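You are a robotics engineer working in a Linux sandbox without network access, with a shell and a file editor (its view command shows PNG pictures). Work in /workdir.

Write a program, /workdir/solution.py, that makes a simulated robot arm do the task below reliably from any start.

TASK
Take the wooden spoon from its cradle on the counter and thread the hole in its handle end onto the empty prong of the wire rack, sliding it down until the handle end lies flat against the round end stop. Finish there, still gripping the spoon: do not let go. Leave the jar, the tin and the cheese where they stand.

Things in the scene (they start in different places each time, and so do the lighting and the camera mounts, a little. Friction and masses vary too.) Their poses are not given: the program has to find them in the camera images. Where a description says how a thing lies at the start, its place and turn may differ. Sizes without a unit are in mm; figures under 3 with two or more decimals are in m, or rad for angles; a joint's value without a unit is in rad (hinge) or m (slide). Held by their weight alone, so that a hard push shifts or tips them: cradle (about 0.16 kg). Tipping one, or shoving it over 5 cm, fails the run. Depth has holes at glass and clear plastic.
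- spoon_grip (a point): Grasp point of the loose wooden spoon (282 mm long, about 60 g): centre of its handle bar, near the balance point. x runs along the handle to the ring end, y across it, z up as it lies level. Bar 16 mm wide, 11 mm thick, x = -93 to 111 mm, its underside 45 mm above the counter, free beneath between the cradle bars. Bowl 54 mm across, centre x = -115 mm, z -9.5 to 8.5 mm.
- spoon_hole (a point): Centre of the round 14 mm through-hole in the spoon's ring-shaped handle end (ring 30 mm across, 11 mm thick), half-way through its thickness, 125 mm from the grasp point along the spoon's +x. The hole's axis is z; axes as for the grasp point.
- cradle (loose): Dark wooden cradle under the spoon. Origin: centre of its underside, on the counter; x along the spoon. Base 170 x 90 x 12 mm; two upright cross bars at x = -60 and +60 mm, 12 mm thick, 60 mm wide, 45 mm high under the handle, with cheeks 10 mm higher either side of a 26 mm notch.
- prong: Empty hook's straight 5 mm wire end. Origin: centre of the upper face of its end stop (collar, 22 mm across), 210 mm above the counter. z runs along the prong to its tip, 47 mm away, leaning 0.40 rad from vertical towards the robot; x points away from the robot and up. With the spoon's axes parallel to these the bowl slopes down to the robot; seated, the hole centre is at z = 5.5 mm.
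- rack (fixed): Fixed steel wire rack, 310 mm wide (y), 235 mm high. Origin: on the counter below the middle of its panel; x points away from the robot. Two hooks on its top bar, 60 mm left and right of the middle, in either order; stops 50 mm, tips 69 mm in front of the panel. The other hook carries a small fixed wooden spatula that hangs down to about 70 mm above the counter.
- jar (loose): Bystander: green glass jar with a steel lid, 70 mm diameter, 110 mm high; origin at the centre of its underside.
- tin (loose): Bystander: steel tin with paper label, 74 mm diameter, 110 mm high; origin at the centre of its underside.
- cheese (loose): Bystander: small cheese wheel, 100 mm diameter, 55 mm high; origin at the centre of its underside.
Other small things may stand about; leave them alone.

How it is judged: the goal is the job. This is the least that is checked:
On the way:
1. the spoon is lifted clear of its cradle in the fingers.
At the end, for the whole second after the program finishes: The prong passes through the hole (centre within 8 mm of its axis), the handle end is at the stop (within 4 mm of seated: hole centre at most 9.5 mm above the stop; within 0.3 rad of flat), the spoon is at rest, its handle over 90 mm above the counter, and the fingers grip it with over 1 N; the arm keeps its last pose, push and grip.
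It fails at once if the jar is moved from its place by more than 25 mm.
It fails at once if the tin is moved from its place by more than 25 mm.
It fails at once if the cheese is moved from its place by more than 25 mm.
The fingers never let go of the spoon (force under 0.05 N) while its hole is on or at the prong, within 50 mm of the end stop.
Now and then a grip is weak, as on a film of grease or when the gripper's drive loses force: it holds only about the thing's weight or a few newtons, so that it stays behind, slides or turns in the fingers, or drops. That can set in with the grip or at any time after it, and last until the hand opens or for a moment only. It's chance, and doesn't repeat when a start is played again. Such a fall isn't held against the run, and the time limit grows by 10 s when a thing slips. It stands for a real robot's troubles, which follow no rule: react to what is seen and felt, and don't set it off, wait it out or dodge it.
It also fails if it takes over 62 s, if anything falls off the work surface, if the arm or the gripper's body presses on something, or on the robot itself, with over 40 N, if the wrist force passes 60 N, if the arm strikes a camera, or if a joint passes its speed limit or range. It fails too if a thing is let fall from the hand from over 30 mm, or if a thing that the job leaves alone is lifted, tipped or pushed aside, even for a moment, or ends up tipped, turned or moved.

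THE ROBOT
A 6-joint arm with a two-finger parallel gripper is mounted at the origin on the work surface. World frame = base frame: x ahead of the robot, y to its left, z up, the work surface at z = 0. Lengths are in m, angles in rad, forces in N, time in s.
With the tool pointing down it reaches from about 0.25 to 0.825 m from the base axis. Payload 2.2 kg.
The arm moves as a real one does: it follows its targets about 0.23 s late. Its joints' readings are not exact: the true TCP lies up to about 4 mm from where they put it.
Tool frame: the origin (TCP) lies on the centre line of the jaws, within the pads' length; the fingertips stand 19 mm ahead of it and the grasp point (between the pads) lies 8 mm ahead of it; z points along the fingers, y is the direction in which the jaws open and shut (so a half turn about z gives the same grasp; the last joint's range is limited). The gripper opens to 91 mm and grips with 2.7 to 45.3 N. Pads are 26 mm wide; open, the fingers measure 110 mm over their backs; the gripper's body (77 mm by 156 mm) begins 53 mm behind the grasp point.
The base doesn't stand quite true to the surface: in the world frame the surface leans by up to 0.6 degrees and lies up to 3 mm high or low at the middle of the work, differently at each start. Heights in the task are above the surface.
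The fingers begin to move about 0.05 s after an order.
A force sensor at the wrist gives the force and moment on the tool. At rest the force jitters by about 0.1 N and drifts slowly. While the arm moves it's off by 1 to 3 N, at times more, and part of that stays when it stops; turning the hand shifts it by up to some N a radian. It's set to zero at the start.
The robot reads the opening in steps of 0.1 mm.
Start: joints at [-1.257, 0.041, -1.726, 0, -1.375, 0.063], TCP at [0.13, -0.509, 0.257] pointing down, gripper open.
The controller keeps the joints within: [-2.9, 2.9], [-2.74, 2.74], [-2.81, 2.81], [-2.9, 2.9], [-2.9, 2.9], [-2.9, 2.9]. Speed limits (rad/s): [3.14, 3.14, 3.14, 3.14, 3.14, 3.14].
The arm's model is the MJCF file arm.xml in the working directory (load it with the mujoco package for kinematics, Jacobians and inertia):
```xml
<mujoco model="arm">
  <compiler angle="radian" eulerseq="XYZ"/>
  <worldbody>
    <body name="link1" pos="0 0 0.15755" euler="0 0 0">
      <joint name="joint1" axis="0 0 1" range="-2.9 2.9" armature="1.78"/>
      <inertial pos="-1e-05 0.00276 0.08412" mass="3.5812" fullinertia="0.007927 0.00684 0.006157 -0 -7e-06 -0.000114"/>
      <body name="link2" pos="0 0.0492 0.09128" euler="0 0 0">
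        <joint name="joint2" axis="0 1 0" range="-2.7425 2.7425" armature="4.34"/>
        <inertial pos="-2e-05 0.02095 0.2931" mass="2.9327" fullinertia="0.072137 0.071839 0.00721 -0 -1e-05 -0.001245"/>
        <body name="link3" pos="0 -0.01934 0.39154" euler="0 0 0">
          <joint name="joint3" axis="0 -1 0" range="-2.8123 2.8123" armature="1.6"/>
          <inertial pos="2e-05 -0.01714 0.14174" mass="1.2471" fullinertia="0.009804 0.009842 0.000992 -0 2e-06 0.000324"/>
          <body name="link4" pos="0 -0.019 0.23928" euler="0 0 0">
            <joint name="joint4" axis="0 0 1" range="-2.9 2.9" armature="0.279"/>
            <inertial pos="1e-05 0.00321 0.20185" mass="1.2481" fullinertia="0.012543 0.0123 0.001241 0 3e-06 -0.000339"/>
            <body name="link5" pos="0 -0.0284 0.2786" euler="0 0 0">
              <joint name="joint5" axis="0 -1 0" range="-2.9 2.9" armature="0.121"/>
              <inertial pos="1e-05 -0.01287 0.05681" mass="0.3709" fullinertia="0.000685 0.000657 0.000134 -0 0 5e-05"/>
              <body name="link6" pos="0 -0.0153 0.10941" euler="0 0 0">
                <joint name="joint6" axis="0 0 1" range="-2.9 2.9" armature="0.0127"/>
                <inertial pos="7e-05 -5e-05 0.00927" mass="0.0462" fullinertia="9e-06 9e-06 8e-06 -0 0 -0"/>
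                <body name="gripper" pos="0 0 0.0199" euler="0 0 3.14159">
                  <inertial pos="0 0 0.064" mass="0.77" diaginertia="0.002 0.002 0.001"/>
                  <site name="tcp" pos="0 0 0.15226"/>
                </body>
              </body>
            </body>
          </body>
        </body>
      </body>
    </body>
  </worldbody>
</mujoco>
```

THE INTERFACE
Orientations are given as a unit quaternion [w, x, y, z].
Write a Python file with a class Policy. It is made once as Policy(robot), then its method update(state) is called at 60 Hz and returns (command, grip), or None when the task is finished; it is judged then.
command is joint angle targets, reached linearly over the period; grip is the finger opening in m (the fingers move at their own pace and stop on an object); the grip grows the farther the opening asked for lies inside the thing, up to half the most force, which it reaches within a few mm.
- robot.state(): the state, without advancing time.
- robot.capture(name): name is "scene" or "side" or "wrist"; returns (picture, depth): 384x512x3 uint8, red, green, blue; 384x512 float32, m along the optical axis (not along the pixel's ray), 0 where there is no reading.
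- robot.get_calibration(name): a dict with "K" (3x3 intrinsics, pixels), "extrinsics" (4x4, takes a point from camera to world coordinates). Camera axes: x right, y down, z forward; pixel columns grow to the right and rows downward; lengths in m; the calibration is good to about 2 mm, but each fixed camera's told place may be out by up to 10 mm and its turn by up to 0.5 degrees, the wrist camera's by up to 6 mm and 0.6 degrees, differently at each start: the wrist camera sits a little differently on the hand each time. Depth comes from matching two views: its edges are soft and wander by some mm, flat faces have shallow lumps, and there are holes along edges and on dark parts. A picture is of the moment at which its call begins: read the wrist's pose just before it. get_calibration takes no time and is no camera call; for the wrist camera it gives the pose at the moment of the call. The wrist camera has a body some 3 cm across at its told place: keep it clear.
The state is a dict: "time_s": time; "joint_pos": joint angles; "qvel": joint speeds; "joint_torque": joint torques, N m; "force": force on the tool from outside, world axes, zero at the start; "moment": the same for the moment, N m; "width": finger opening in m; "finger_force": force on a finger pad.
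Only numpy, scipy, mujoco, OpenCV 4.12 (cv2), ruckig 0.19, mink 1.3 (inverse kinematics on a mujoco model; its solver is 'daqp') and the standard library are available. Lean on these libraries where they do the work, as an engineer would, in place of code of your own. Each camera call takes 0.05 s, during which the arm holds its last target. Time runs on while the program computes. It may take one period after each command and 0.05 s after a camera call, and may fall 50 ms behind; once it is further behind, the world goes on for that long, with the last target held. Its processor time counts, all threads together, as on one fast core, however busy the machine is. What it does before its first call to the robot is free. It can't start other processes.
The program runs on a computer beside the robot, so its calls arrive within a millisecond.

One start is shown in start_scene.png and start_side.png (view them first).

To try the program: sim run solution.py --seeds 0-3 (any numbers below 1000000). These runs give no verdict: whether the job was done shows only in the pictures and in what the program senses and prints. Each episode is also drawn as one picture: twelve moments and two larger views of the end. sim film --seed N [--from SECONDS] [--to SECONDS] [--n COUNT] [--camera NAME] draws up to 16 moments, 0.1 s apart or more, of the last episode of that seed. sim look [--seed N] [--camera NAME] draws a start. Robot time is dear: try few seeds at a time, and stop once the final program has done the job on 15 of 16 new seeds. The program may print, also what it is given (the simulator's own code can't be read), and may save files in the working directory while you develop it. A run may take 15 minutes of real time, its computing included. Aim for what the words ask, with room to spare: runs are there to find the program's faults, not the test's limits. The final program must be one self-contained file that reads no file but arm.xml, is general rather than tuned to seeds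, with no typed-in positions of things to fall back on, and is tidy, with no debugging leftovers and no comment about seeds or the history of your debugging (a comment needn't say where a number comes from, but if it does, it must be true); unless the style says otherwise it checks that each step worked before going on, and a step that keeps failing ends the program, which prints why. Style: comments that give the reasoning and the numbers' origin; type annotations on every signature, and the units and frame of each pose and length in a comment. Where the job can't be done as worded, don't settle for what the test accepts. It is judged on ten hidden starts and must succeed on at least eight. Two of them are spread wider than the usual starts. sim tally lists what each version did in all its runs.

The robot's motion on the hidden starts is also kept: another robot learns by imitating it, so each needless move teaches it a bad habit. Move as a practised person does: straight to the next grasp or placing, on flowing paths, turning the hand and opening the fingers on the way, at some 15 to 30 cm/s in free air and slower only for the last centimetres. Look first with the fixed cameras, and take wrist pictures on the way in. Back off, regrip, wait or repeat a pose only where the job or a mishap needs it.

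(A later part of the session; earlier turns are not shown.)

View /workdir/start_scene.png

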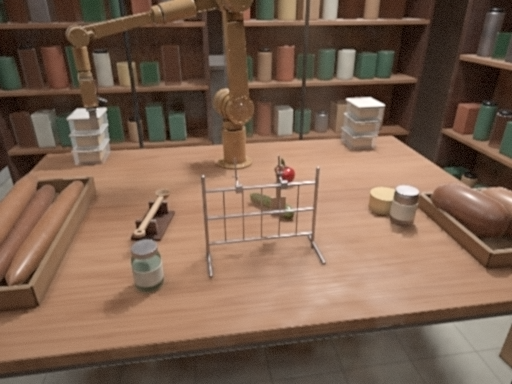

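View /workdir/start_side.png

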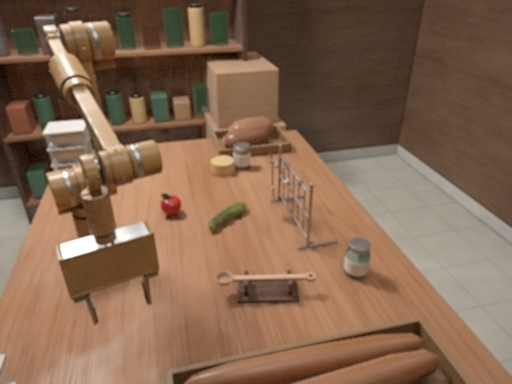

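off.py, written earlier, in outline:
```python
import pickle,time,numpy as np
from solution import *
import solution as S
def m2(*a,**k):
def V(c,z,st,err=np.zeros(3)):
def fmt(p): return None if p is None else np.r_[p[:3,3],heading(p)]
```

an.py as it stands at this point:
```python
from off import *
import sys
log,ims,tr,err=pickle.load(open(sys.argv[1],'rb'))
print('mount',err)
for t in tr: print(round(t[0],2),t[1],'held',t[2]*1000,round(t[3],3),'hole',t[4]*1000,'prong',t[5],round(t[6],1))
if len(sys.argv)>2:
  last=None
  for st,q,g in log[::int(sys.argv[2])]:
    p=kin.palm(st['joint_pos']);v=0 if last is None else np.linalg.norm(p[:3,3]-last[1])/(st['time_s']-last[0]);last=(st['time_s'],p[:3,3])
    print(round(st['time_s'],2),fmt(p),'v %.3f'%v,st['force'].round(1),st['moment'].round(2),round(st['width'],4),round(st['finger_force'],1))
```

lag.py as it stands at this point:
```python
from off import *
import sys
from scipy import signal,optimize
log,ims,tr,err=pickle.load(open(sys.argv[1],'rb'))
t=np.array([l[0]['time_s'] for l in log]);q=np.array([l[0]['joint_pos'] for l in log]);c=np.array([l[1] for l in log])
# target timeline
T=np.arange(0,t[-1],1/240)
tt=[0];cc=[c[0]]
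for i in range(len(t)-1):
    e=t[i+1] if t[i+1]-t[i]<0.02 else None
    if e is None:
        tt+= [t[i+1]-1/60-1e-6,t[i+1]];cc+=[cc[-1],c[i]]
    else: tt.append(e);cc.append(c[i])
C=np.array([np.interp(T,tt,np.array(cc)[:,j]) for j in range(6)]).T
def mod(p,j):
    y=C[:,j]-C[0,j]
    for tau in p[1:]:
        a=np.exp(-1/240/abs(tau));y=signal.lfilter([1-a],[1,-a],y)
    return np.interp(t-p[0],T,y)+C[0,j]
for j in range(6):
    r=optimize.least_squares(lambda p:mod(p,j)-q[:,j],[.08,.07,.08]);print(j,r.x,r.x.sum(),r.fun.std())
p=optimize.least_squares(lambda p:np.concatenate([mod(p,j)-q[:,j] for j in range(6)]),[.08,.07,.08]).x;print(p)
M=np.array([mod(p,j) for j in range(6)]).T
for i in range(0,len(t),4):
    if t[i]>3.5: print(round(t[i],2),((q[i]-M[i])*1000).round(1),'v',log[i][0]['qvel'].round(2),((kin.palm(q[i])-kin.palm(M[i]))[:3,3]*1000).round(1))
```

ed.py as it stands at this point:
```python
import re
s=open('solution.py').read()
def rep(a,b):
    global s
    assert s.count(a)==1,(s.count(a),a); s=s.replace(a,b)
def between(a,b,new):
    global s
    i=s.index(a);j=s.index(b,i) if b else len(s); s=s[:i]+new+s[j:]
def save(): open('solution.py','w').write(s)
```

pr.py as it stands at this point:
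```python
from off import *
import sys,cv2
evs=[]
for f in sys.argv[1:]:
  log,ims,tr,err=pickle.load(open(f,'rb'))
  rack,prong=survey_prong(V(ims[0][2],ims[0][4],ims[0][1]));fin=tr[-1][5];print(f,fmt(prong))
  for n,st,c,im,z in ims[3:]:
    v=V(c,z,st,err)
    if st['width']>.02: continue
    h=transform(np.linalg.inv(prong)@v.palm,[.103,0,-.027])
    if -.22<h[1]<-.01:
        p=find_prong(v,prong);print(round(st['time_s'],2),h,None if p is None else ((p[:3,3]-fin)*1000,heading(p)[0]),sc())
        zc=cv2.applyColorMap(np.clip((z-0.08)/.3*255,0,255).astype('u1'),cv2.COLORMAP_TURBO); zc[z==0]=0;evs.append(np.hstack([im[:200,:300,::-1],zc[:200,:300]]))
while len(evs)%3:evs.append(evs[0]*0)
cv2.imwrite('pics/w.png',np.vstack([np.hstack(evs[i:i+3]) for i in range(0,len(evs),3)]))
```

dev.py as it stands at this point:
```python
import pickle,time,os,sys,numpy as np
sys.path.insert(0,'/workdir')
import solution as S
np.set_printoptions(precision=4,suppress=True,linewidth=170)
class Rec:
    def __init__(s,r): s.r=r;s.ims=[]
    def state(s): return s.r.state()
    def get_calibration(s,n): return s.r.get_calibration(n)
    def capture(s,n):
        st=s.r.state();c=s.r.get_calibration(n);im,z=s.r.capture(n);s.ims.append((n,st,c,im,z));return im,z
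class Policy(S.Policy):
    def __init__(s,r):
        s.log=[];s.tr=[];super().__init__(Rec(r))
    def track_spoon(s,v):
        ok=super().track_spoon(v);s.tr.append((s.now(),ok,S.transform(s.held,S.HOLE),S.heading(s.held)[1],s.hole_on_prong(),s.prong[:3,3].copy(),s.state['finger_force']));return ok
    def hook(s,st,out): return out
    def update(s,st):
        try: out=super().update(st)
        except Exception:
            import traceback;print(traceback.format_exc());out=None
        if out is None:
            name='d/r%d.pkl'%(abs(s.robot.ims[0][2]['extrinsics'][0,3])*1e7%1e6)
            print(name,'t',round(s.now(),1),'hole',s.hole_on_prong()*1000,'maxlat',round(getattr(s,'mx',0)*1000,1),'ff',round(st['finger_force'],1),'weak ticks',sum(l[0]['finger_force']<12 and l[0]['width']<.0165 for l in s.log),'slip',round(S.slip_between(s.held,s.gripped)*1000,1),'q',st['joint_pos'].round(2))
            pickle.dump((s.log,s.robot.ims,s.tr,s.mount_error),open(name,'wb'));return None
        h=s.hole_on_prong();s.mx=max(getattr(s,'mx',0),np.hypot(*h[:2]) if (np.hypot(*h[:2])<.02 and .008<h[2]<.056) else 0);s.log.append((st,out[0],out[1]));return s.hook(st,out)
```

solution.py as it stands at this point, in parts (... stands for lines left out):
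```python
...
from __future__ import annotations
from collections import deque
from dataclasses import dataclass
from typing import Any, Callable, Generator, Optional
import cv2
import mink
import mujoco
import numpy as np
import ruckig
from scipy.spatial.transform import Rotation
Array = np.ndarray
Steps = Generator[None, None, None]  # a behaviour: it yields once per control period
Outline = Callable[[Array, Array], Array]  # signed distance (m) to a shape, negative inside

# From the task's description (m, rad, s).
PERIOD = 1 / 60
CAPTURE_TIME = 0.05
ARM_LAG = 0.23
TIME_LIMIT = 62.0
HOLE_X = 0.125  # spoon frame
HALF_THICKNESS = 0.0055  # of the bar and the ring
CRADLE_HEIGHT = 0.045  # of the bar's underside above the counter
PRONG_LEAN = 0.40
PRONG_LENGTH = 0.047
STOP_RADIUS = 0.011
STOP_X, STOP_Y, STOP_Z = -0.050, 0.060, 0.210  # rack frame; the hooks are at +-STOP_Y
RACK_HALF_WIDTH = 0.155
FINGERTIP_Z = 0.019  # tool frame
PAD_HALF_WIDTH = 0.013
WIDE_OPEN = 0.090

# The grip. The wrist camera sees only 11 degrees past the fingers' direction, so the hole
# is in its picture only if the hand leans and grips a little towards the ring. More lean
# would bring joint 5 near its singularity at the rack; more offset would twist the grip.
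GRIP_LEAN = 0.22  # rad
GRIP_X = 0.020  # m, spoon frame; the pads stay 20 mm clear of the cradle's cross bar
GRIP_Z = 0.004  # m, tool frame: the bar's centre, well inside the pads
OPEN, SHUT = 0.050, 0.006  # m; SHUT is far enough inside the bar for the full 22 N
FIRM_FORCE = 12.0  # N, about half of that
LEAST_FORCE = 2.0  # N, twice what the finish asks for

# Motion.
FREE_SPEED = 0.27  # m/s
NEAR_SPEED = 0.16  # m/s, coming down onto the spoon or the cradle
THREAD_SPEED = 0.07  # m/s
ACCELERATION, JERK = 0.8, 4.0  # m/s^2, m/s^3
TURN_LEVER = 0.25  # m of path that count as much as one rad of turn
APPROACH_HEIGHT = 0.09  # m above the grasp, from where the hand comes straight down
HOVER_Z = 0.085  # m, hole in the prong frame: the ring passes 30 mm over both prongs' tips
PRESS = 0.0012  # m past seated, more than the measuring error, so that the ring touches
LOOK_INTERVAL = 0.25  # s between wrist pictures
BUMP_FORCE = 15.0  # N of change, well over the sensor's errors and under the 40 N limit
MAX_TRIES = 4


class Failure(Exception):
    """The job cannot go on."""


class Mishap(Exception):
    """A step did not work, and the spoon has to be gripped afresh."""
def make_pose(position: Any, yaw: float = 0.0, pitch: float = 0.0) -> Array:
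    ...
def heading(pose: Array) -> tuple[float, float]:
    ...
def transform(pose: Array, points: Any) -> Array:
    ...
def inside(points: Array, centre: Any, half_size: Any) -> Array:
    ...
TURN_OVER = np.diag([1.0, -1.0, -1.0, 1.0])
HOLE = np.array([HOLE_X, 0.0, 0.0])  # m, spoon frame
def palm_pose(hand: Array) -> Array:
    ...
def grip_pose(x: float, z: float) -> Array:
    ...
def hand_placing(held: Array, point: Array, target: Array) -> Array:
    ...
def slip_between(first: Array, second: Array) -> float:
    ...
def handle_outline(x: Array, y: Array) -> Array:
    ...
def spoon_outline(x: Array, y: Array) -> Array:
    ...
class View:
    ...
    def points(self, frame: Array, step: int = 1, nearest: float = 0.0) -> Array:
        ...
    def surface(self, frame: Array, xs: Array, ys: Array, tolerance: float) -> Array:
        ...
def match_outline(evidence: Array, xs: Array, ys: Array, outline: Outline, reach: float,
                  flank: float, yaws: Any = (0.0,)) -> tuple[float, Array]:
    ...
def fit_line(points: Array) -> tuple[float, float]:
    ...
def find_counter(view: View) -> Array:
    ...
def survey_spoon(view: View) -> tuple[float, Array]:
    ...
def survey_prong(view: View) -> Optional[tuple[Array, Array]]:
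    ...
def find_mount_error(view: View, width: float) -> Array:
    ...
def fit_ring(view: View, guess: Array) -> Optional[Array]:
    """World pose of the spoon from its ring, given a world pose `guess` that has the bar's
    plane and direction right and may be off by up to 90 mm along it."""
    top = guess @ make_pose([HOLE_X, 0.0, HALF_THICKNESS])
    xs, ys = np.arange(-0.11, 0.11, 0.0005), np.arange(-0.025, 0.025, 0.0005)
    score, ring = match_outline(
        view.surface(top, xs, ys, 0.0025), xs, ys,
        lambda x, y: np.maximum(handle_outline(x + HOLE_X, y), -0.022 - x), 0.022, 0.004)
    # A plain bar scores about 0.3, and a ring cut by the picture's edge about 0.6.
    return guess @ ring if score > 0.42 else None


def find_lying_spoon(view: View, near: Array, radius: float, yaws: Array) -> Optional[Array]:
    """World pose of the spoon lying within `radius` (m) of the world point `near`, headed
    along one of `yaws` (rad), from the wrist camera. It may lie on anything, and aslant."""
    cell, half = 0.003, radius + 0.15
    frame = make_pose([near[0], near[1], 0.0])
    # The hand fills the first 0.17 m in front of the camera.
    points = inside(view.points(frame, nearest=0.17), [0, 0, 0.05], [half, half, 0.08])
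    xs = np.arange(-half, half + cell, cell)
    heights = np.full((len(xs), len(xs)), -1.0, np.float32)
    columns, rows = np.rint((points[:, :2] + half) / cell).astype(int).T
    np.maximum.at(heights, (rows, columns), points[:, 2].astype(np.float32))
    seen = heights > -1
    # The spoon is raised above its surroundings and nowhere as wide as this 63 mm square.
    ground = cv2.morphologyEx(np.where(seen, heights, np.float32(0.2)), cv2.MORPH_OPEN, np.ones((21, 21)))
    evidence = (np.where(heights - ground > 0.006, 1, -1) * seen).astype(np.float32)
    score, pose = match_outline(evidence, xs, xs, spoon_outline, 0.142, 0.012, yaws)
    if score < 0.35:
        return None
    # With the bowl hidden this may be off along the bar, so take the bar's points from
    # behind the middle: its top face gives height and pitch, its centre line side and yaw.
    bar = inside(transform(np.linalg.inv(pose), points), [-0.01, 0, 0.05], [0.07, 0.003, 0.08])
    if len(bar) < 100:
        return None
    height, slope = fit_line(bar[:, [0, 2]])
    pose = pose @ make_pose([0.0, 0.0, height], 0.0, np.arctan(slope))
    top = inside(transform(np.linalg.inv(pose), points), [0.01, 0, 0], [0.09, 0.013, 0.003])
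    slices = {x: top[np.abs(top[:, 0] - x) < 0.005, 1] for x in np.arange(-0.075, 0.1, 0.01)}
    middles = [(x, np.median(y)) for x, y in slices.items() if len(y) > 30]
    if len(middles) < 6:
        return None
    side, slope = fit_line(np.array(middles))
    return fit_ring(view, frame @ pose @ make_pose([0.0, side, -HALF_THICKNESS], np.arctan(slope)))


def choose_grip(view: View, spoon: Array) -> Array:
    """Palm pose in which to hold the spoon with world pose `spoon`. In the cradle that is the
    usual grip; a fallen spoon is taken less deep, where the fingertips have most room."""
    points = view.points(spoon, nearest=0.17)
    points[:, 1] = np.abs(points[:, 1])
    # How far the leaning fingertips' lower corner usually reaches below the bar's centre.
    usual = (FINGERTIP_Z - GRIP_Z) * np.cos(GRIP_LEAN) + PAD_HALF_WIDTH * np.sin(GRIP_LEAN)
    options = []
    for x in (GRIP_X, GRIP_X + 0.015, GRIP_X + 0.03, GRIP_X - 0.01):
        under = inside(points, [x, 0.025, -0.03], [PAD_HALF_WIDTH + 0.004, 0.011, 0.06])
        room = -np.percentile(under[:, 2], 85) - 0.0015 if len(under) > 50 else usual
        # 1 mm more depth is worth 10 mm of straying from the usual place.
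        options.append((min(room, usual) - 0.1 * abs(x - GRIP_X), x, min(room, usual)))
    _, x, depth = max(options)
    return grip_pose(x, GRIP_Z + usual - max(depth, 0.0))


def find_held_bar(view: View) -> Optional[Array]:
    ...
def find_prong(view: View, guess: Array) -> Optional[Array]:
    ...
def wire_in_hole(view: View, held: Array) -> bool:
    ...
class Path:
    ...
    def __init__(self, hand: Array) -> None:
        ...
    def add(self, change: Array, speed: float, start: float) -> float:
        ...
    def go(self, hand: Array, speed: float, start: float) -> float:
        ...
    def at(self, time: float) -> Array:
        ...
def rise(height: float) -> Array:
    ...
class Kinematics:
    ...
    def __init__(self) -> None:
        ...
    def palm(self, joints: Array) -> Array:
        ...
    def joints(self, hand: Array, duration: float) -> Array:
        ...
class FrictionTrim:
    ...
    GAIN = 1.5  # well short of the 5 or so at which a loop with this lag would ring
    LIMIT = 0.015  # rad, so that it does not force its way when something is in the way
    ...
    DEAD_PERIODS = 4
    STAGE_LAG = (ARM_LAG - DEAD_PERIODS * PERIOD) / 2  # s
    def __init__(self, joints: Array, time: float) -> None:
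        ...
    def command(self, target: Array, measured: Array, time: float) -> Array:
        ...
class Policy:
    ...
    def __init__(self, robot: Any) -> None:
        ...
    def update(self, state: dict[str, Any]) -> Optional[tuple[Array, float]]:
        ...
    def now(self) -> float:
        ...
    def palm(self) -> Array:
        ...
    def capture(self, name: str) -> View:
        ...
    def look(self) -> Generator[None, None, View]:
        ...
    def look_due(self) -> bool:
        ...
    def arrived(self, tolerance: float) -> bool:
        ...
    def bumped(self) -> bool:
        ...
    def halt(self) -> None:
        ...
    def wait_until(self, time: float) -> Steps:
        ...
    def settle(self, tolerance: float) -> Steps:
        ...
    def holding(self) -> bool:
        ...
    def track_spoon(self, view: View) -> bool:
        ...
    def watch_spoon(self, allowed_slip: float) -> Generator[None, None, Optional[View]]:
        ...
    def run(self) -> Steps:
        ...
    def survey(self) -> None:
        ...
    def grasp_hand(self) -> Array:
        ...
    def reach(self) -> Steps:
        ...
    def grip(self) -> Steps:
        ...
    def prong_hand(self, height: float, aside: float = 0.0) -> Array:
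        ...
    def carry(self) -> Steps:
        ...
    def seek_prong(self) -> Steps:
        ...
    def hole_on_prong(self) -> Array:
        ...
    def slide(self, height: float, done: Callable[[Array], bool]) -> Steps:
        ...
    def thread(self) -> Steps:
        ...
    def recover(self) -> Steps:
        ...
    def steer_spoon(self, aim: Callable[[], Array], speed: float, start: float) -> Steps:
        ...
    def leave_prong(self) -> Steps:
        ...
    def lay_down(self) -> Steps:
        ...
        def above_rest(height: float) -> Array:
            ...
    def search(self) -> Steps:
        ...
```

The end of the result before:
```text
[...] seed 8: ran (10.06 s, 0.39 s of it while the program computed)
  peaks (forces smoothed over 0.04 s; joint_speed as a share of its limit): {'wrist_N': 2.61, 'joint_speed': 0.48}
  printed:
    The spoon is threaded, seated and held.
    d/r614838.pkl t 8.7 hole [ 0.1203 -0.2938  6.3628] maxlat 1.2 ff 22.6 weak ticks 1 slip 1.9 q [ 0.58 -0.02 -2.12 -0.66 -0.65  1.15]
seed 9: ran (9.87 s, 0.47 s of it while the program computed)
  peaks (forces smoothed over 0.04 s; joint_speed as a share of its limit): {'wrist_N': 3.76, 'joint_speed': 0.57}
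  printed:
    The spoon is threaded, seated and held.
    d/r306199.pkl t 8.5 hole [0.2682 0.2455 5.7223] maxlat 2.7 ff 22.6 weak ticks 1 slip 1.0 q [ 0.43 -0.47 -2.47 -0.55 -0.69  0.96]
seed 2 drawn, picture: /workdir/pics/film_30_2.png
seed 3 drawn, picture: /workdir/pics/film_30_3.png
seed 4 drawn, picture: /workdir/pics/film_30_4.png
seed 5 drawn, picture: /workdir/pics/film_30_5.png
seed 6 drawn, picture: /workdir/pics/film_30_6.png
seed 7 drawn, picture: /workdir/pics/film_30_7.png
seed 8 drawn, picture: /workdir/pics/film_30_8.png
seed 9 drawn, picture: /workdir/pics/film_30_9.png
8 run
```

```bash
cd /workdir; cat > sh.py <<'E'
from off import *
import sys,cv2
log,ims,tr,err=pickle.load(open(sys.argv[1],'rb'));a,b=map(float,sys.argv[2:4]);ev=[];print(err)
W=[i for i in ims if i[0]=='wrist' and a<=i[1]['time_s']<=b];W=W[::max(1,-(-len(W)//12))]
for n,st,c,im,z in W:
    v=V(c,z,st,err);bar=find_held_bar(v)
    if bar is not None: fit_ring(v,v.palm@bar)
    print(round(st['time_s'],2),fmt(v.palm),fmt(bar),sc())
    zc=cv2.applyColorMap(np.clip((z-0.08)/.4*255,0,255).astype('u1'),cv2.COLORMAP_TURBO); zc[z==0]=0
    e=cv2.resize(np.hstack([im[:,:,::-1],zc]),None,fx=.62,fy=.62);cv2.putText(e,'%.2f'%st['time_s'],(5,20),0,.7,(0,255,0),2);ev.append(e)
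while len(ev)%3:ev.append(ev[0]*0)
cv2.imwrite('pics/w.png',np.vstack([np.hstack(ev[i:i+3]) for i in range(0,len(ev),3)]))
E
python sh.py d/r718203.pkl 2 9; python an.py d/r651401.pkl; python an.py d/r288676.pkl | tail -12;  python lag.py d/r288676.pkl | tail -38
```

View /workdir/pics/w.png

View /workdir/pics/film_30_6.png

```text
[ 0.005  -0.0025 -0.0017]
2.14 [ 0.4371 -0.3229  0.1508 -0.3193  0.1992] None []
2.41 [ 0.4612 -0.3126  0.1465 -0.2539  0.2195] None []
2.67 [ 0.4641 -0.3102  0.1324 -0.257   0.2197] None []
3.92 [ 0.4634 -0.3078  0.0525 -0.2649  0.2141] [-0.0207  0.      0.0007  0.     -0.2219] [0.41]
4.38 [ 0.4621 -0.308   0.0517 -0.2654  0.2122] [-0.0207  0.      0.0014  0.     -0.2195] [0.38]
6.17 [ 0.4217 -0.2973  0.303  -0.2646  0.215 ] None []
6.71 [ 0.4183 -0.2972  0.2914 -0.2672  0.2241] None []
6.97 [ 0.4339 -0.3016  0.2399 -0.2654  0.2178] None []
7.24 [ 0.451  -0.3056  0.173  -0.2668  0.213 ] None []
7.51 [ 0.4609 -0.3086  0.1252 -0.2672  0.2168] None []
8.6 [ 0.463  -0.3079  0.0521 -0.2665  0.2132] [-0.0207  0.      0.0011  0.     -0.2207] [0.41]
mount [ 0.0009 -0.0029  0.0051]
4.12 True held [104.7002   0.     -26.6696] -0.219 hole [ -94.1222 -240.8397 -130.5183] prong [0.5548 0.0214 0.21  ] 22.6
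4.38 True held [104.2359   0.5    -26.4821] -0.219 hole [ -92.8898 -240.8871 -129.5753] prong [0.5548 0.0214 0.21  ] 22.6
4.65 True held [104.231    0.5    -26.4804] -0.219 hole [ -83.9043 -239.773  -107.3636] prong [0.5548 0.0214 0.21  ] 22.6
4.92 True held [104.2385   0.5    -26.4734] -0.219 hole [ -57.9352 -241.9248  -48.8919] prong [0.5548 0.0214 0.21  ] 22.6
5.18 True held [104.2377   0.5    -26.4616] -0.219 hole [ -23.8167 -226.3157   30.5946] prong [0.5548 0.0214 0.21  ] 22.6
5.45 True held [104.2457   0.     -26.445 ] -0.218 hole [  -4.4711 -162.9933   77.2783] prong [0.5548 0.0214 0.21  ] 22.6
5.72 True held [104.2436   0.     -26.4716] -0.218 hole [ -0.4612 -83.8279  85.878 ] prong [0.5548 0.0214 0.21  ] 22.6
5.98 False held [101.305    0.     -25.8226] -0.219 hole [  1.0751 -23.5812  85.5138] prong [0.5522 0.0234 0.2123] 22.6
6.25 False held [101.3008   0.     -25.8413] -0.219 hole [-3.2088 -6.6511 81.7732] prong [0.5522 0.0234 0.2123] 22.6
6.52 False held [101.3034   0.     -25.8062] -0.219 hole [ 0.8496 -6.7816 82.1823] prong [0.5522 0.0234 0.2123] 22.6
6.78 True held [104.2434   0.     -26.4721] -0.218 hole [  3.8523 -45.2887  77.0165] prong [0.5522 0.0234 0.2123] 22.6
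7.05 True held [103.7497   0.5    -26.3554] -0.219 hole [   4.1053 -117.941    78.5655] prong [0.5522 0.0234 0.2123] 22.6
7.32 True held [103.7406   0.5    -26.3822] -0.219 hole [  -1.6254 -193.2014   79.299 ] prong [0.5522 0.0234 0.2123] 22.6
7.58 True held [104.2392   0.     -26.4877] -0.219 hole [  -5.044  -235.9502   69.3553] prong [0.5522 0.0234 0.2123] 22.6
7.85 True held [103.7521   0.5    -26.3819] -0.218 hole [ -26.5432 -240.6395   30.4498] prong [0.5522 0.0234 0.2123] 22.6
8.12 True held [103.7499   0.5    -26.3724] -0.219 hole [ -37.2931 -243.4499   -3.9265] prong [0.5522 0.0234 0.2123] 22.6
8.38 True held [104.2438   0.     -26.5061] -0.218 hole [ -56.1944 -243.1375  -45.4283] prong [0.5522 0.0234 0.2123] 22.6
8.65 True held [104.2289   0.     -26.4807] -0.219 hole [ -72.2825 -243.2715  -84.3105] prong [0.5522 0.0234 0.2123] 22.6
8.92 True held [104.223    0.5    -26.5252] -0.219 hole [ -86.9213 -242.6361 -118.845 ] prong [0.5522 0.0234 0.2123] 22.6
9.18 True held [104.2314   0.5    -26.4936] -0.219 hole [ -91.8884 -242.9787 -129.4314] prong [0.5522 0.0234 0.2123] 22.6
9.65 True held [104.2075   0.5    -28.6482] -0.22 hole [ -93.83   -242.7188 -133.5046] prong [0.5522 0.0234 0.2123] 0.0
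10.7 True held [101.2325   0.5    -27.4743] -0.221 hole [ -93.3954 -242.4636 -133.2853] prong [0.5522 0.0234 0.2123] 22.6
10.97 True held [101.7242   0.5    -27.5861] -0.221 hole [ -92.9538 -242.5976 -133.4843] prong [0.5522 0.0234 0.2123] 22.6
11.23 True held [101.2384   0.5    -27.4158] -0.221 hole [ -91.6123 -239.0554 -115.8421] prong [0.5522 0.0234 0.2123] 22.6
11.5 True held [101.2444   0.5    -27.3962] -0.221 hole [ -59.3887 -242.5156  -53.7481] prong [0.5522 0.0234 0.2123] 22.6
11.77 True held [101.2294   0.5    -27.4397] -0.221 hole [ -27.4069 -229.0841   24.3715] prong [0.5522 0.0234 0.2123] 22.6
12.03 True held [101.2675   0.5    -27.3513] -0.22 hole [  -6.0783 -168.7172   73.8235] prong [0.5522 0.0234 0.2123] 22.6
12.3 True held [101.24    0.5   -27.386] -0.221 hole [ -1.8041 -90.2728  83.8793] prong [0.5522 0.0234 0.2123] 22.6
12.57 True held [101.2341   0.5    -27.4097] -0.221 hole [  0.7687 -24.806   85.4561] prong [0.5522 0.0234 0.2123] 22.6
12.83 True held [101.2557   0.5    -27.3885] -0.22 hole [ 0.8376 -3.5433 79.6501] prong [0.5522 0.0234 0.2123] 22.6
13.1 True held [101.2491   0.5    -27.3937] -0.221 hole [-0.7583 -0.3112 61.8112] prong [0.5522 0.0234 0.2123] 22.6
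13.37 True held [101.2415   0.5    -27.3936] -0.221 hole [ 0.6311 -0.1647 53.3346] prong [0.5522 0.0234 0.2123] 22.6
13.63 True held [101.2655   0.5    -27.3526] -0.22 hole [ 0.2156 -0.316  35.5992] prong [0.5522 0.0234 0.2123] 22.6
13.9 True held [101.7003   0.5    -27.5728] -0.222 hole [ 0.1781  0.0849 16.4053] prong [0.5522 0.0234 0.2123] 22.6
14.17 True held [101.7352   0.5    -27.4838] -0.221 hole [ 0.8855 -0.0216  6.661 ] prong [0.5522 0.0234 0.2123] 22.6
14.4 True held [101.7349   0.5    -27.4984] -0.221 hole [0.3317 0.0502 4.3153] prong [0.5522 0.0234 0.2123] 22.6
6.0 True held [103.2262   0.     -27.1786] -0.22 hole [   0.3893 -187.8048   82.0171] prong [0.5763 0.1664 0.21  ] 22.6
6.27 True held [103.696    0.     -27.3251] -0.22 hole [  -2.9055 -116.6603   79.075 ] prong [0.5763 0.1664 0.21  ] 22.6
6.53 True held [103.1927   0.     -27.2354] -0.221 hole [  1.4511 -38.6521  82.2876] prong [0.5734 0.155  0.2116] 22.6
6.8 True held [103.2063   0.     -27.2109] -0.221 hole [-0.811  -6.8505 82.0924] prong [0.5733 0.1553 0.212 ] 22.6
7.07 True held [103.2099   0.     -27.2295] -0.22 hole [ 2.2824  1.8863 74.3179] prong [0.5733 0.1553 0.212 ] 22.6
7.33 True held [103.2096  -0.     -27.222 ] -0.22 hole [-1.63   -1.5698 58.9807] prong [0.5733 0.1553 0.212 ] 22.6
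7.6 True held [103.6686   0.     -27.3445] -0.221 hole [ 0.5275  0.7091 55.4822] prong [0.5733 0.1553 0.212 ] 22.6
7.87 True held [103.1848   0.     -27.2729] -0.221 hole [ 0.2737 -0.2674 39.9206] prong [0.5733 0.1553 0.212 ] 22.6
8.13 True held [103.6814  -0.     -27.3696] -0.221 hole [ 1.4543  0.5163 22.3896] prong [0.5733 0.1553 0.212 ] 22.6
8.4 True held [103.6927   0.     -27.3456] -0.221 hole [-0.5077 -0.5872  6.4678] prong [0.5733 0.1553 0.212 ] 22.6
8.67 True held [103.9458   0.     -26.4196] -0.212 hole [ 0.534  -0.0441  5.7101] prong [0.5733 0.1553 0.212 ] 22.6
8.73 True held [104.0511   0.5    -26.0099] -0.208 hole [0.5197 0.3922 5.7901] prong [0.5733 0.1553 0.212 ] 22.6
5.55 [-0.5 -1.5  1.7  5.4 -3.9  2.3] v [ 0.33 -0.79 -0.32 -0.1   0.16  0.41] [-0.2  1.1  1.1]
5.62 [-0.7 -1.5  1.8  5.3 -3.   4.4] v [ 0.54 -0.77 -0.37 -0.35  0.27  0.66] [0.  0.9 1.2]
5.68 [-0.3 -1.9  1.8  3.9 -3.   5.9] v [ 0.7  -0.68 -0.39 -0.51  0.27  0.88] [-0.1  0.7  1.4]
5.8 [ 0.9 -2.6  1.   3.1 -4.7  6.3] v [ 0.84 -0.37 -0.3  -0.63  0.13  1.1 ] [-0.7  1.   0.9]
5.87 [ 1.2 -2.3  0.8  3.7 -5.5  6.6] v [ 0.9  -0.19 -0.19 -0.66  0.06  1.2 ] [-1.   1.1  0.4]
5.93 [ 1.5 -1.6  1.   3.9 -5.8  6.4] v [ 0.92 -0.04 -0.09 -0.68  0.02  1.24] [-1.1  1.1  0.2]
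6.05 [ 1.7 -4.5  1.4  4.  -4.3  5. ] v [ 0.91  0.09  0.   -0.68  0.    1.16] [-0.8  1.2  1.8]
6.12 [ 1.8 -5.8 -0.6  4.3 -1.2  4.4] v [ 0.88  0.2  -0.   -0.63 -0.    1.16] [-0.8  1.4  1.4]
6.18 [ 1.8 -6.1 -5.4  4.6  2.   4.2] v [ 0.86  0.3   0.02 -0.59 -0.12  1.12] [-1.6  1.3 -1.2]
6.35 [ 1.6 -4.8 -9.4  5.3  2.1  1.5] v [ 0.66  0.35  0.22 -0.43 -0.09  0.82] [-3.   0.5 -4.4]
6.42 [ 1.3 -4.7 -8.8  6.1  2.2  1.7] v [ 0.61  0.33  0.21 -0.38 -0.09  0.86] [-3.   0.4 -4.2]
6.48 [ 0.7 -5.5 -8.9  5.8  2.2  2.6] v [ 0.66  0.41  0.23 -0.42 -0.06  0.86] [-2.9 -0.  -3.8]
6.6 [ 0.9 -4.4 -8.4  5.9  2.7 -0.2] v [ 0.45  0.32  0.16 -0.25 -0.07  0.54] [-2.8  0.  -3.9]
6.67 [ 0.6 -4.  -8.6  6.7  2.6 -1.7] v [ 0.27  0.19  0.1  -0.15 -0.08  0.35] [-3.  -0.1 -4.3]
6.73 [ 0.1 -4.2 -8.9  6.9  2.3 -2. ] v [ 0.14  0.11  0.08 -0.11 -0.06  0.24] [-3.1 -0.5 -4.5]
6.85 [-1.  -4.1 -5.9  3.6  0.  -1.2] v [ 0.04  0.1   0.05 -0.09  0.    0.13] [-1.9 -1.3 -2.3]
6.92 [-1.4 -3.3 -3.9  2.4 -4.3 -0.8] v [ 0.02  0.13  0.01 -0.06  0.09  0.1 ] [-1.8 -2.2 -1.6]
6.98 [-1.6 -2.2 -1.4  2.  -2.8 -0.5] v [ 0.    0.14 -0.   -0.04  0.2   0.08] [-0.8 -1.4 -0.4]
7.1 [ 0.9 -0.3  6.   1.  -1.  -0.1] v [ 0.    0.11 -0.02 -0.06  0.17  0.06] [1.3 1.6 3.6]
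7.17 [ 2.7  0.3  7.   0.5 -0.7 -0.1] v [-0.04  0.08 -0.08 -0.04  0.1   0.04] [1.5 2.7 4.1]
7.23 [ 3.   0.5  5.2  0.4 -1.1 -0. ] v [-0.06  0.05 -0.09 -0.03  0.06  0.03] [0.9 2.3 2.8]
7.35 [ 2.   0.4  1.9  0.4 -0.9 -0. ] v [-0.03  0.03  0.   -0.02  0.05  0.02] [0.  1.2 0.8]
7.42 [ 1.5  0.2  0.4  0.1 -0.3 -0. ] v [-0.01  0.02  0.   -0.01  0.05  0.01] [-0.2  0.7  0.1]
7.48 [ 1.  -0.1 -1.5  0.1 -0.1  0.1] v [ 0.    0.04  0.   -0.02  0.05  0.02] [-0.6  0.1 -0.9]
7.55 [ 0.8 -0.2 -2.2  0.   0.3  0.2] v [-0.01  0.06  0.   -0.03  0.08  0.03] [-0.8 -0.1 -1.3]
7.67 [ 0.4  0.2 -0.2 -0.3  0.9  0.4] v [-0.05  0.1  -0.   -0.05  0.12  0.05] [ 0.   0.3 -0.1]
7.73 [ 0.1  0.5  2.2 -0.4  1.1  0.5] v [-0.06  0.11 -0.02 -0.06  0.15  0.06] [0.9 0.8 1.3]
7.8 [-0.2  0.7  2.9 -0.6  1.4  0.6] v [-0.06  0.13 -0.07 -0.06  0.16  0.07] [1.2 0.8 1.6]
7.92 [-0.5  1.1  1.1 -0.5  1.3  0.6] v [-0.05  0.14 -0.06 -0.07  0.17  0.07] [0.6 0.3 0.3]
7.98 [-0.6  1.3  0.2 -0.4  1.1  0.6] v [-0.05  0.14 -0.02 -0.08  0.18  0.08] [ 0.3 -0.  -0.4]
8.05 [-0.5  1.4  0.1 -0.6  1.3  0.7] v [-0.05  0.15  0.   -0.09  0.18  0.09] [ 0.3  0.  -0.4]
8.17 [-0.5  1.2  0.9 -0.8  1.5  0.7] v [-0.06  0.16 -0.02 -0.09  0.18  0.09] [0.7 0.3 0.2]
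8.23 [-0.5  1.4  0.7 -0.8  1.3  0.6] v [-0.05  0.14 -0.04 -0.08  0.15  0.08] [ 0.5  0.1 -0.1]
8.3 [-0.5  1.5  0.  -0.6  0.9  0.4] v [-0.04  0.11 -0.04 -0.06  0.12  0.06] [ 0.2 -0.1 -0.5]
8.42 [-0.4  1.3 -0.7 -0.2  0.3  0.1] v [-0.02  0.05  0.   -0.03  0.06  0.03] [-0.2 -0.3 -0.9]
8.48 [-0.2  0.7 -0.8 -0.4  0.3  0.1] v [-0.01  0.02  0.   -0.03  0.04  0.02] [-0.2 -0.3 -0.7]
8.55 [-0.   0.1 -1.3 -0.5  0.3  0.1] v [-0.01  0.01 -0.   -0.01  0.02  0.01] [-0.4 -0.3 -0.7]
8.62 [ 0.1 -0.4 -1.5 -0.6  0.2  0.2] v [-0.01  0.01  0.   -0.    0.01  0.02] [-0.5 -0.3 -0.6]
```

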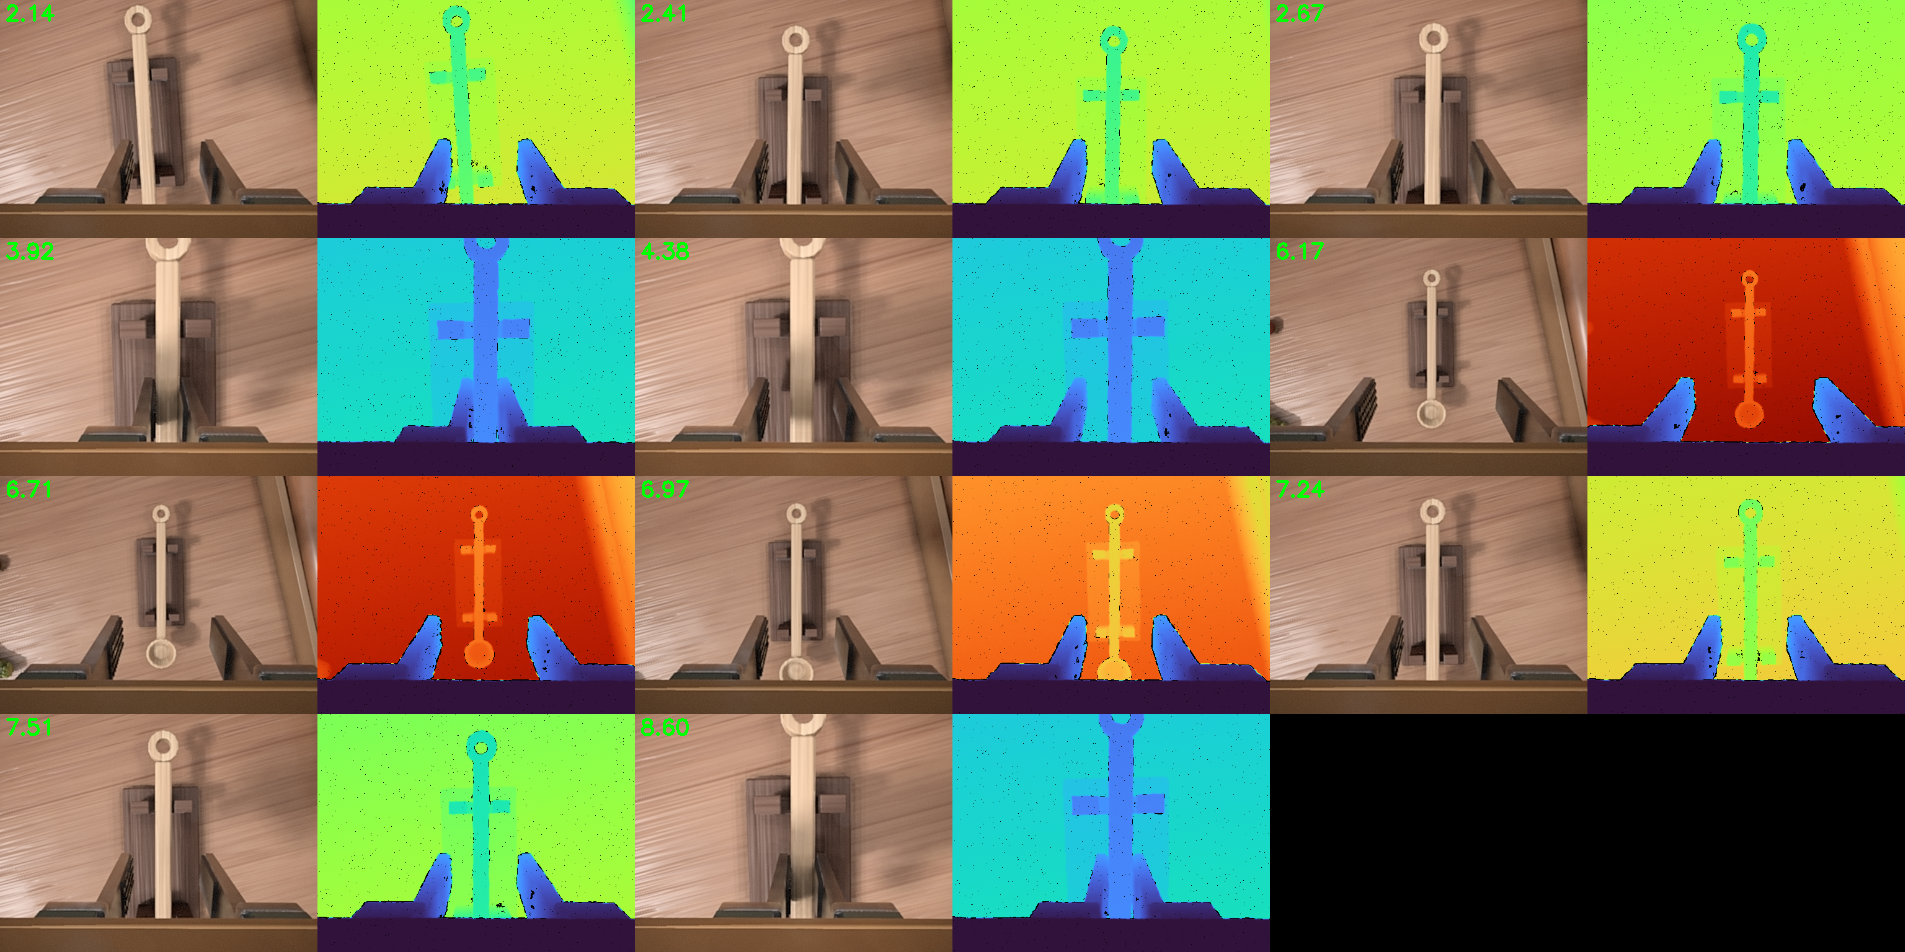

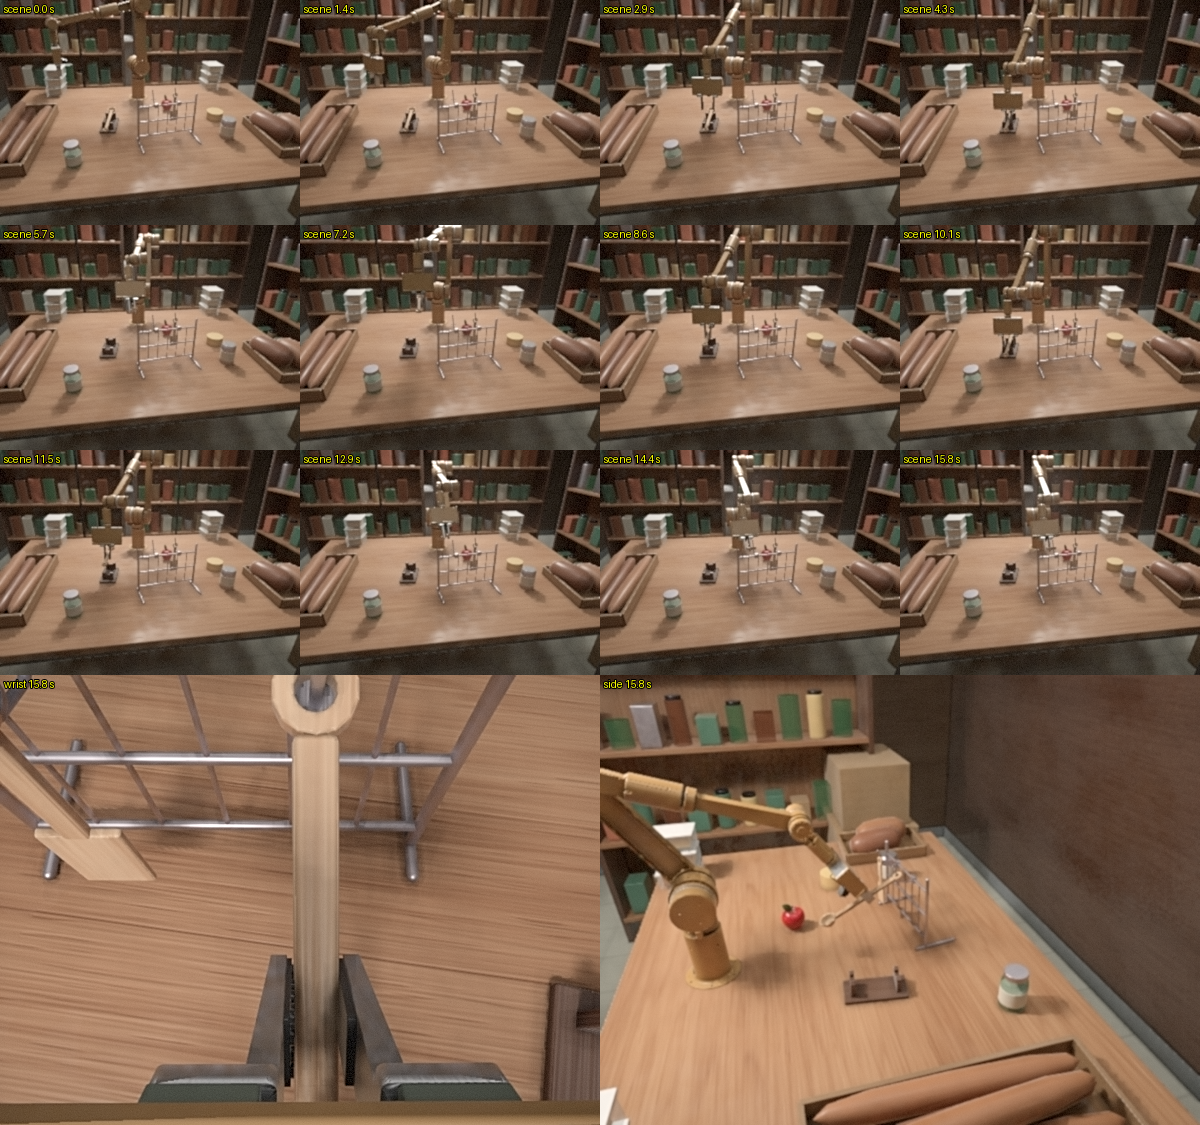

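```bash
cd /workdir; python - <<'E'
from ed import *
between("    score, ring = match_outline(","def find_lying_spoon",'''    evidence = view.surface(top, xs, ys, 0.0025)
    score, ring = match_outline(
        evidence, xs, ys, lambda x, y: np.maximum(handle_outline(x + HOLE_X, y), -0.022 - x), 0.022, 0.004)
    # The picture's edge may cut the ring and lower its score to near a plain bar's 0.3, so
    # it is known by its shoulders, which stand out on either side of the bar.
    x, y = np.meshgrid(xs - ring[0, 3], ys - ring[1, 3])
    shoulders = (np.abs(x + 0.005) < 0.003) & (np.abs(y) > 0.0095) & (np.hypot(x, y) < 0.014)
    if score < 0.3 or not shoulders.any() or evidence[shoulders].mean() < 0.5:
        return None
    return guess @ ring


''')
rep('''    points = view.points(spoon, nearest=0.17)
    points[:, 1] = np.abs(points[:, 1])
''','''    # Grip as near the balance point as leaves the whole hole below the picture's top edge.
    camera = np.linalg.inv(view.palm @ grip_pose(0.0, GRIP_Z)) @ view.camera
    edge = camera[:3, :3] @ np.linalg.solve(view.intrinsics, [view.intrinsics[0, 2], 0.0, 1.0])
    in_picture = camera[0, 3] + edge[0] * (HALF_THICKNESS - camera[2, 3]) / edge[2]
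    usual_x = np.clip(HOLE_X + HOLE_RADIUS - in_picture, *GRIP_X_RANGE)
    points = view.points(spoon, nearest=HAND_DEPTH)
    points[:, 1] = np.abs(points[:, 1])
''')
rep("for x in (GRIP_X, GRIP_X + 0.015, GRIP_X + 0.03, GRIP_X - 0.01):","for x in usual_x + np.array([0.0, 0.015, 0.03]):")
rep("abs(x - GRIP_X)","(x - usual_x)")
rep('''    # The hand fills the first 0.17 m in front of the camera.
    points = inside(view.points(frame, nearest=0.17)''','''    points = inside(view.points(frame, nearest=HAND_DEPTH)''')
rep("GRIP_X = 0.020  # m, spoon frame; the pads stay 20 mm clear of the cradle's cross bar\n","GRIP_X = 0.022  # m, spoon frame, for a camera that sits where it is told to\nGRIP_X_RANGE = (0.015, 0.032)  # m; the pads stay 7 mm or more clear of the cradle's cross bar\n")
rep("MAX_TRIES = 4\n","MAX_TRIES = 4\nHAND_DEPTH = 0.17  # m; what the wrist camera sees nearer than this is the hand itself\n")
rep("HALF_THICKNESS = 0.0055","HOLE_RADIUS = 0.007\nHALF_THICKNESS = 0.0055")
save()
s=open('dev.py').read()
s=s.replace("<.056","<.053").replace("    def hook(s,st,out): return out\n",'''    def hook(s,st,out):
        if not hasattr(s,'cfg'):
            s.cfg=eval(open('cfg.txt').read());s.tg=None;s.over=False
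        if not s.cfg or s.over: return out
        t0,dur,op=s.cfg
        if s.tg is None and st['finger_force']>20: s.tg=st['time_s'];s.w=st['width']
        if s.tg is not None and st['time_s']>s.tg+t0:
            if out[1]>.02 or st['time_s']>s.tg+t0+dur: s.over=True;return out
            return out[0],s.w+op
        return out
''')
open('dev.py','w').write(s)
E
cat > t.sh <<'E'
# usage: t.sh seed cfg
echo "$2" > cfg.txt; echo "== cfg $2"; sim run dev.py --seeds $1 | grep -v -e '^ *printed' -e ' run$' | sed 's/(forces smoothed.*limit)//'
E
sh t.sh 5 None; sh t.sh 6 "(0.1,99,-0.00005)"; sh t.sh 7 "(1.6,0.3,0.004)"
```

```text
== cfg None
seed 5: ran (10.04 s, 0.24 s of it while the program computed)
  peaks : {'wrist_N': 2.7, 'joint_speed': 0.34}
    The spoon is threaded, seated and held.
    d/r718203.pkl t 8.7 hole [0.5992 0.234  5.4739] maxlat 1.9 ff 22.6 weak ticks 1 slip 1.0 q [ 0.56 -0.16 -2.24 -0.64 -0.66  1.11]
seed 5 drawn, picture: /workdir/pics/film_31_5.png
== cfg (0.1,99,-0.00005)
seed 6: ran (9.15 s, 0.47 s of it while the program computed)
  peaks : {'wrist_N': 1.81, 'joint_speed': 0.25}
    The spoon is threaded, seated and held.
    d/r651401.pkl t 7.8 hole [0.5048 0.0106 4.4684] maxlat 0.8 ff 4.8 weak ticks 167 slip 0.5 q [ 0.07 -0.52 -2.44  0.07 -0.61 -0.11]
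seed 6 drawn, picture: /workdir/pics/film_32_6.png
== cfg (1.6,0.3,0.004)
seed 7: ran (20.28 s, 0.9 s of it while the program computed)
  peaks : {'wrist_N': 2.98, 'joint_speed': 0.41}
    At 6.2 s the spoon has slipped in the fingers.
    At 10.7 s the spoon has slipped in the fingers.
    The spoon is threaded, seated and held.
    d/r288676.pkl t 18.9 hole [ 0.2694 -0.36    6.0759] maxlat 2.6 ff 22.6 weak ticks 46 slip 1.5 q [ 0.61 -0.32 -2.34 -0.61 -0.72  1.09]
seed 7 drawn, picture: /workdir/pics/film_33_7.png
```

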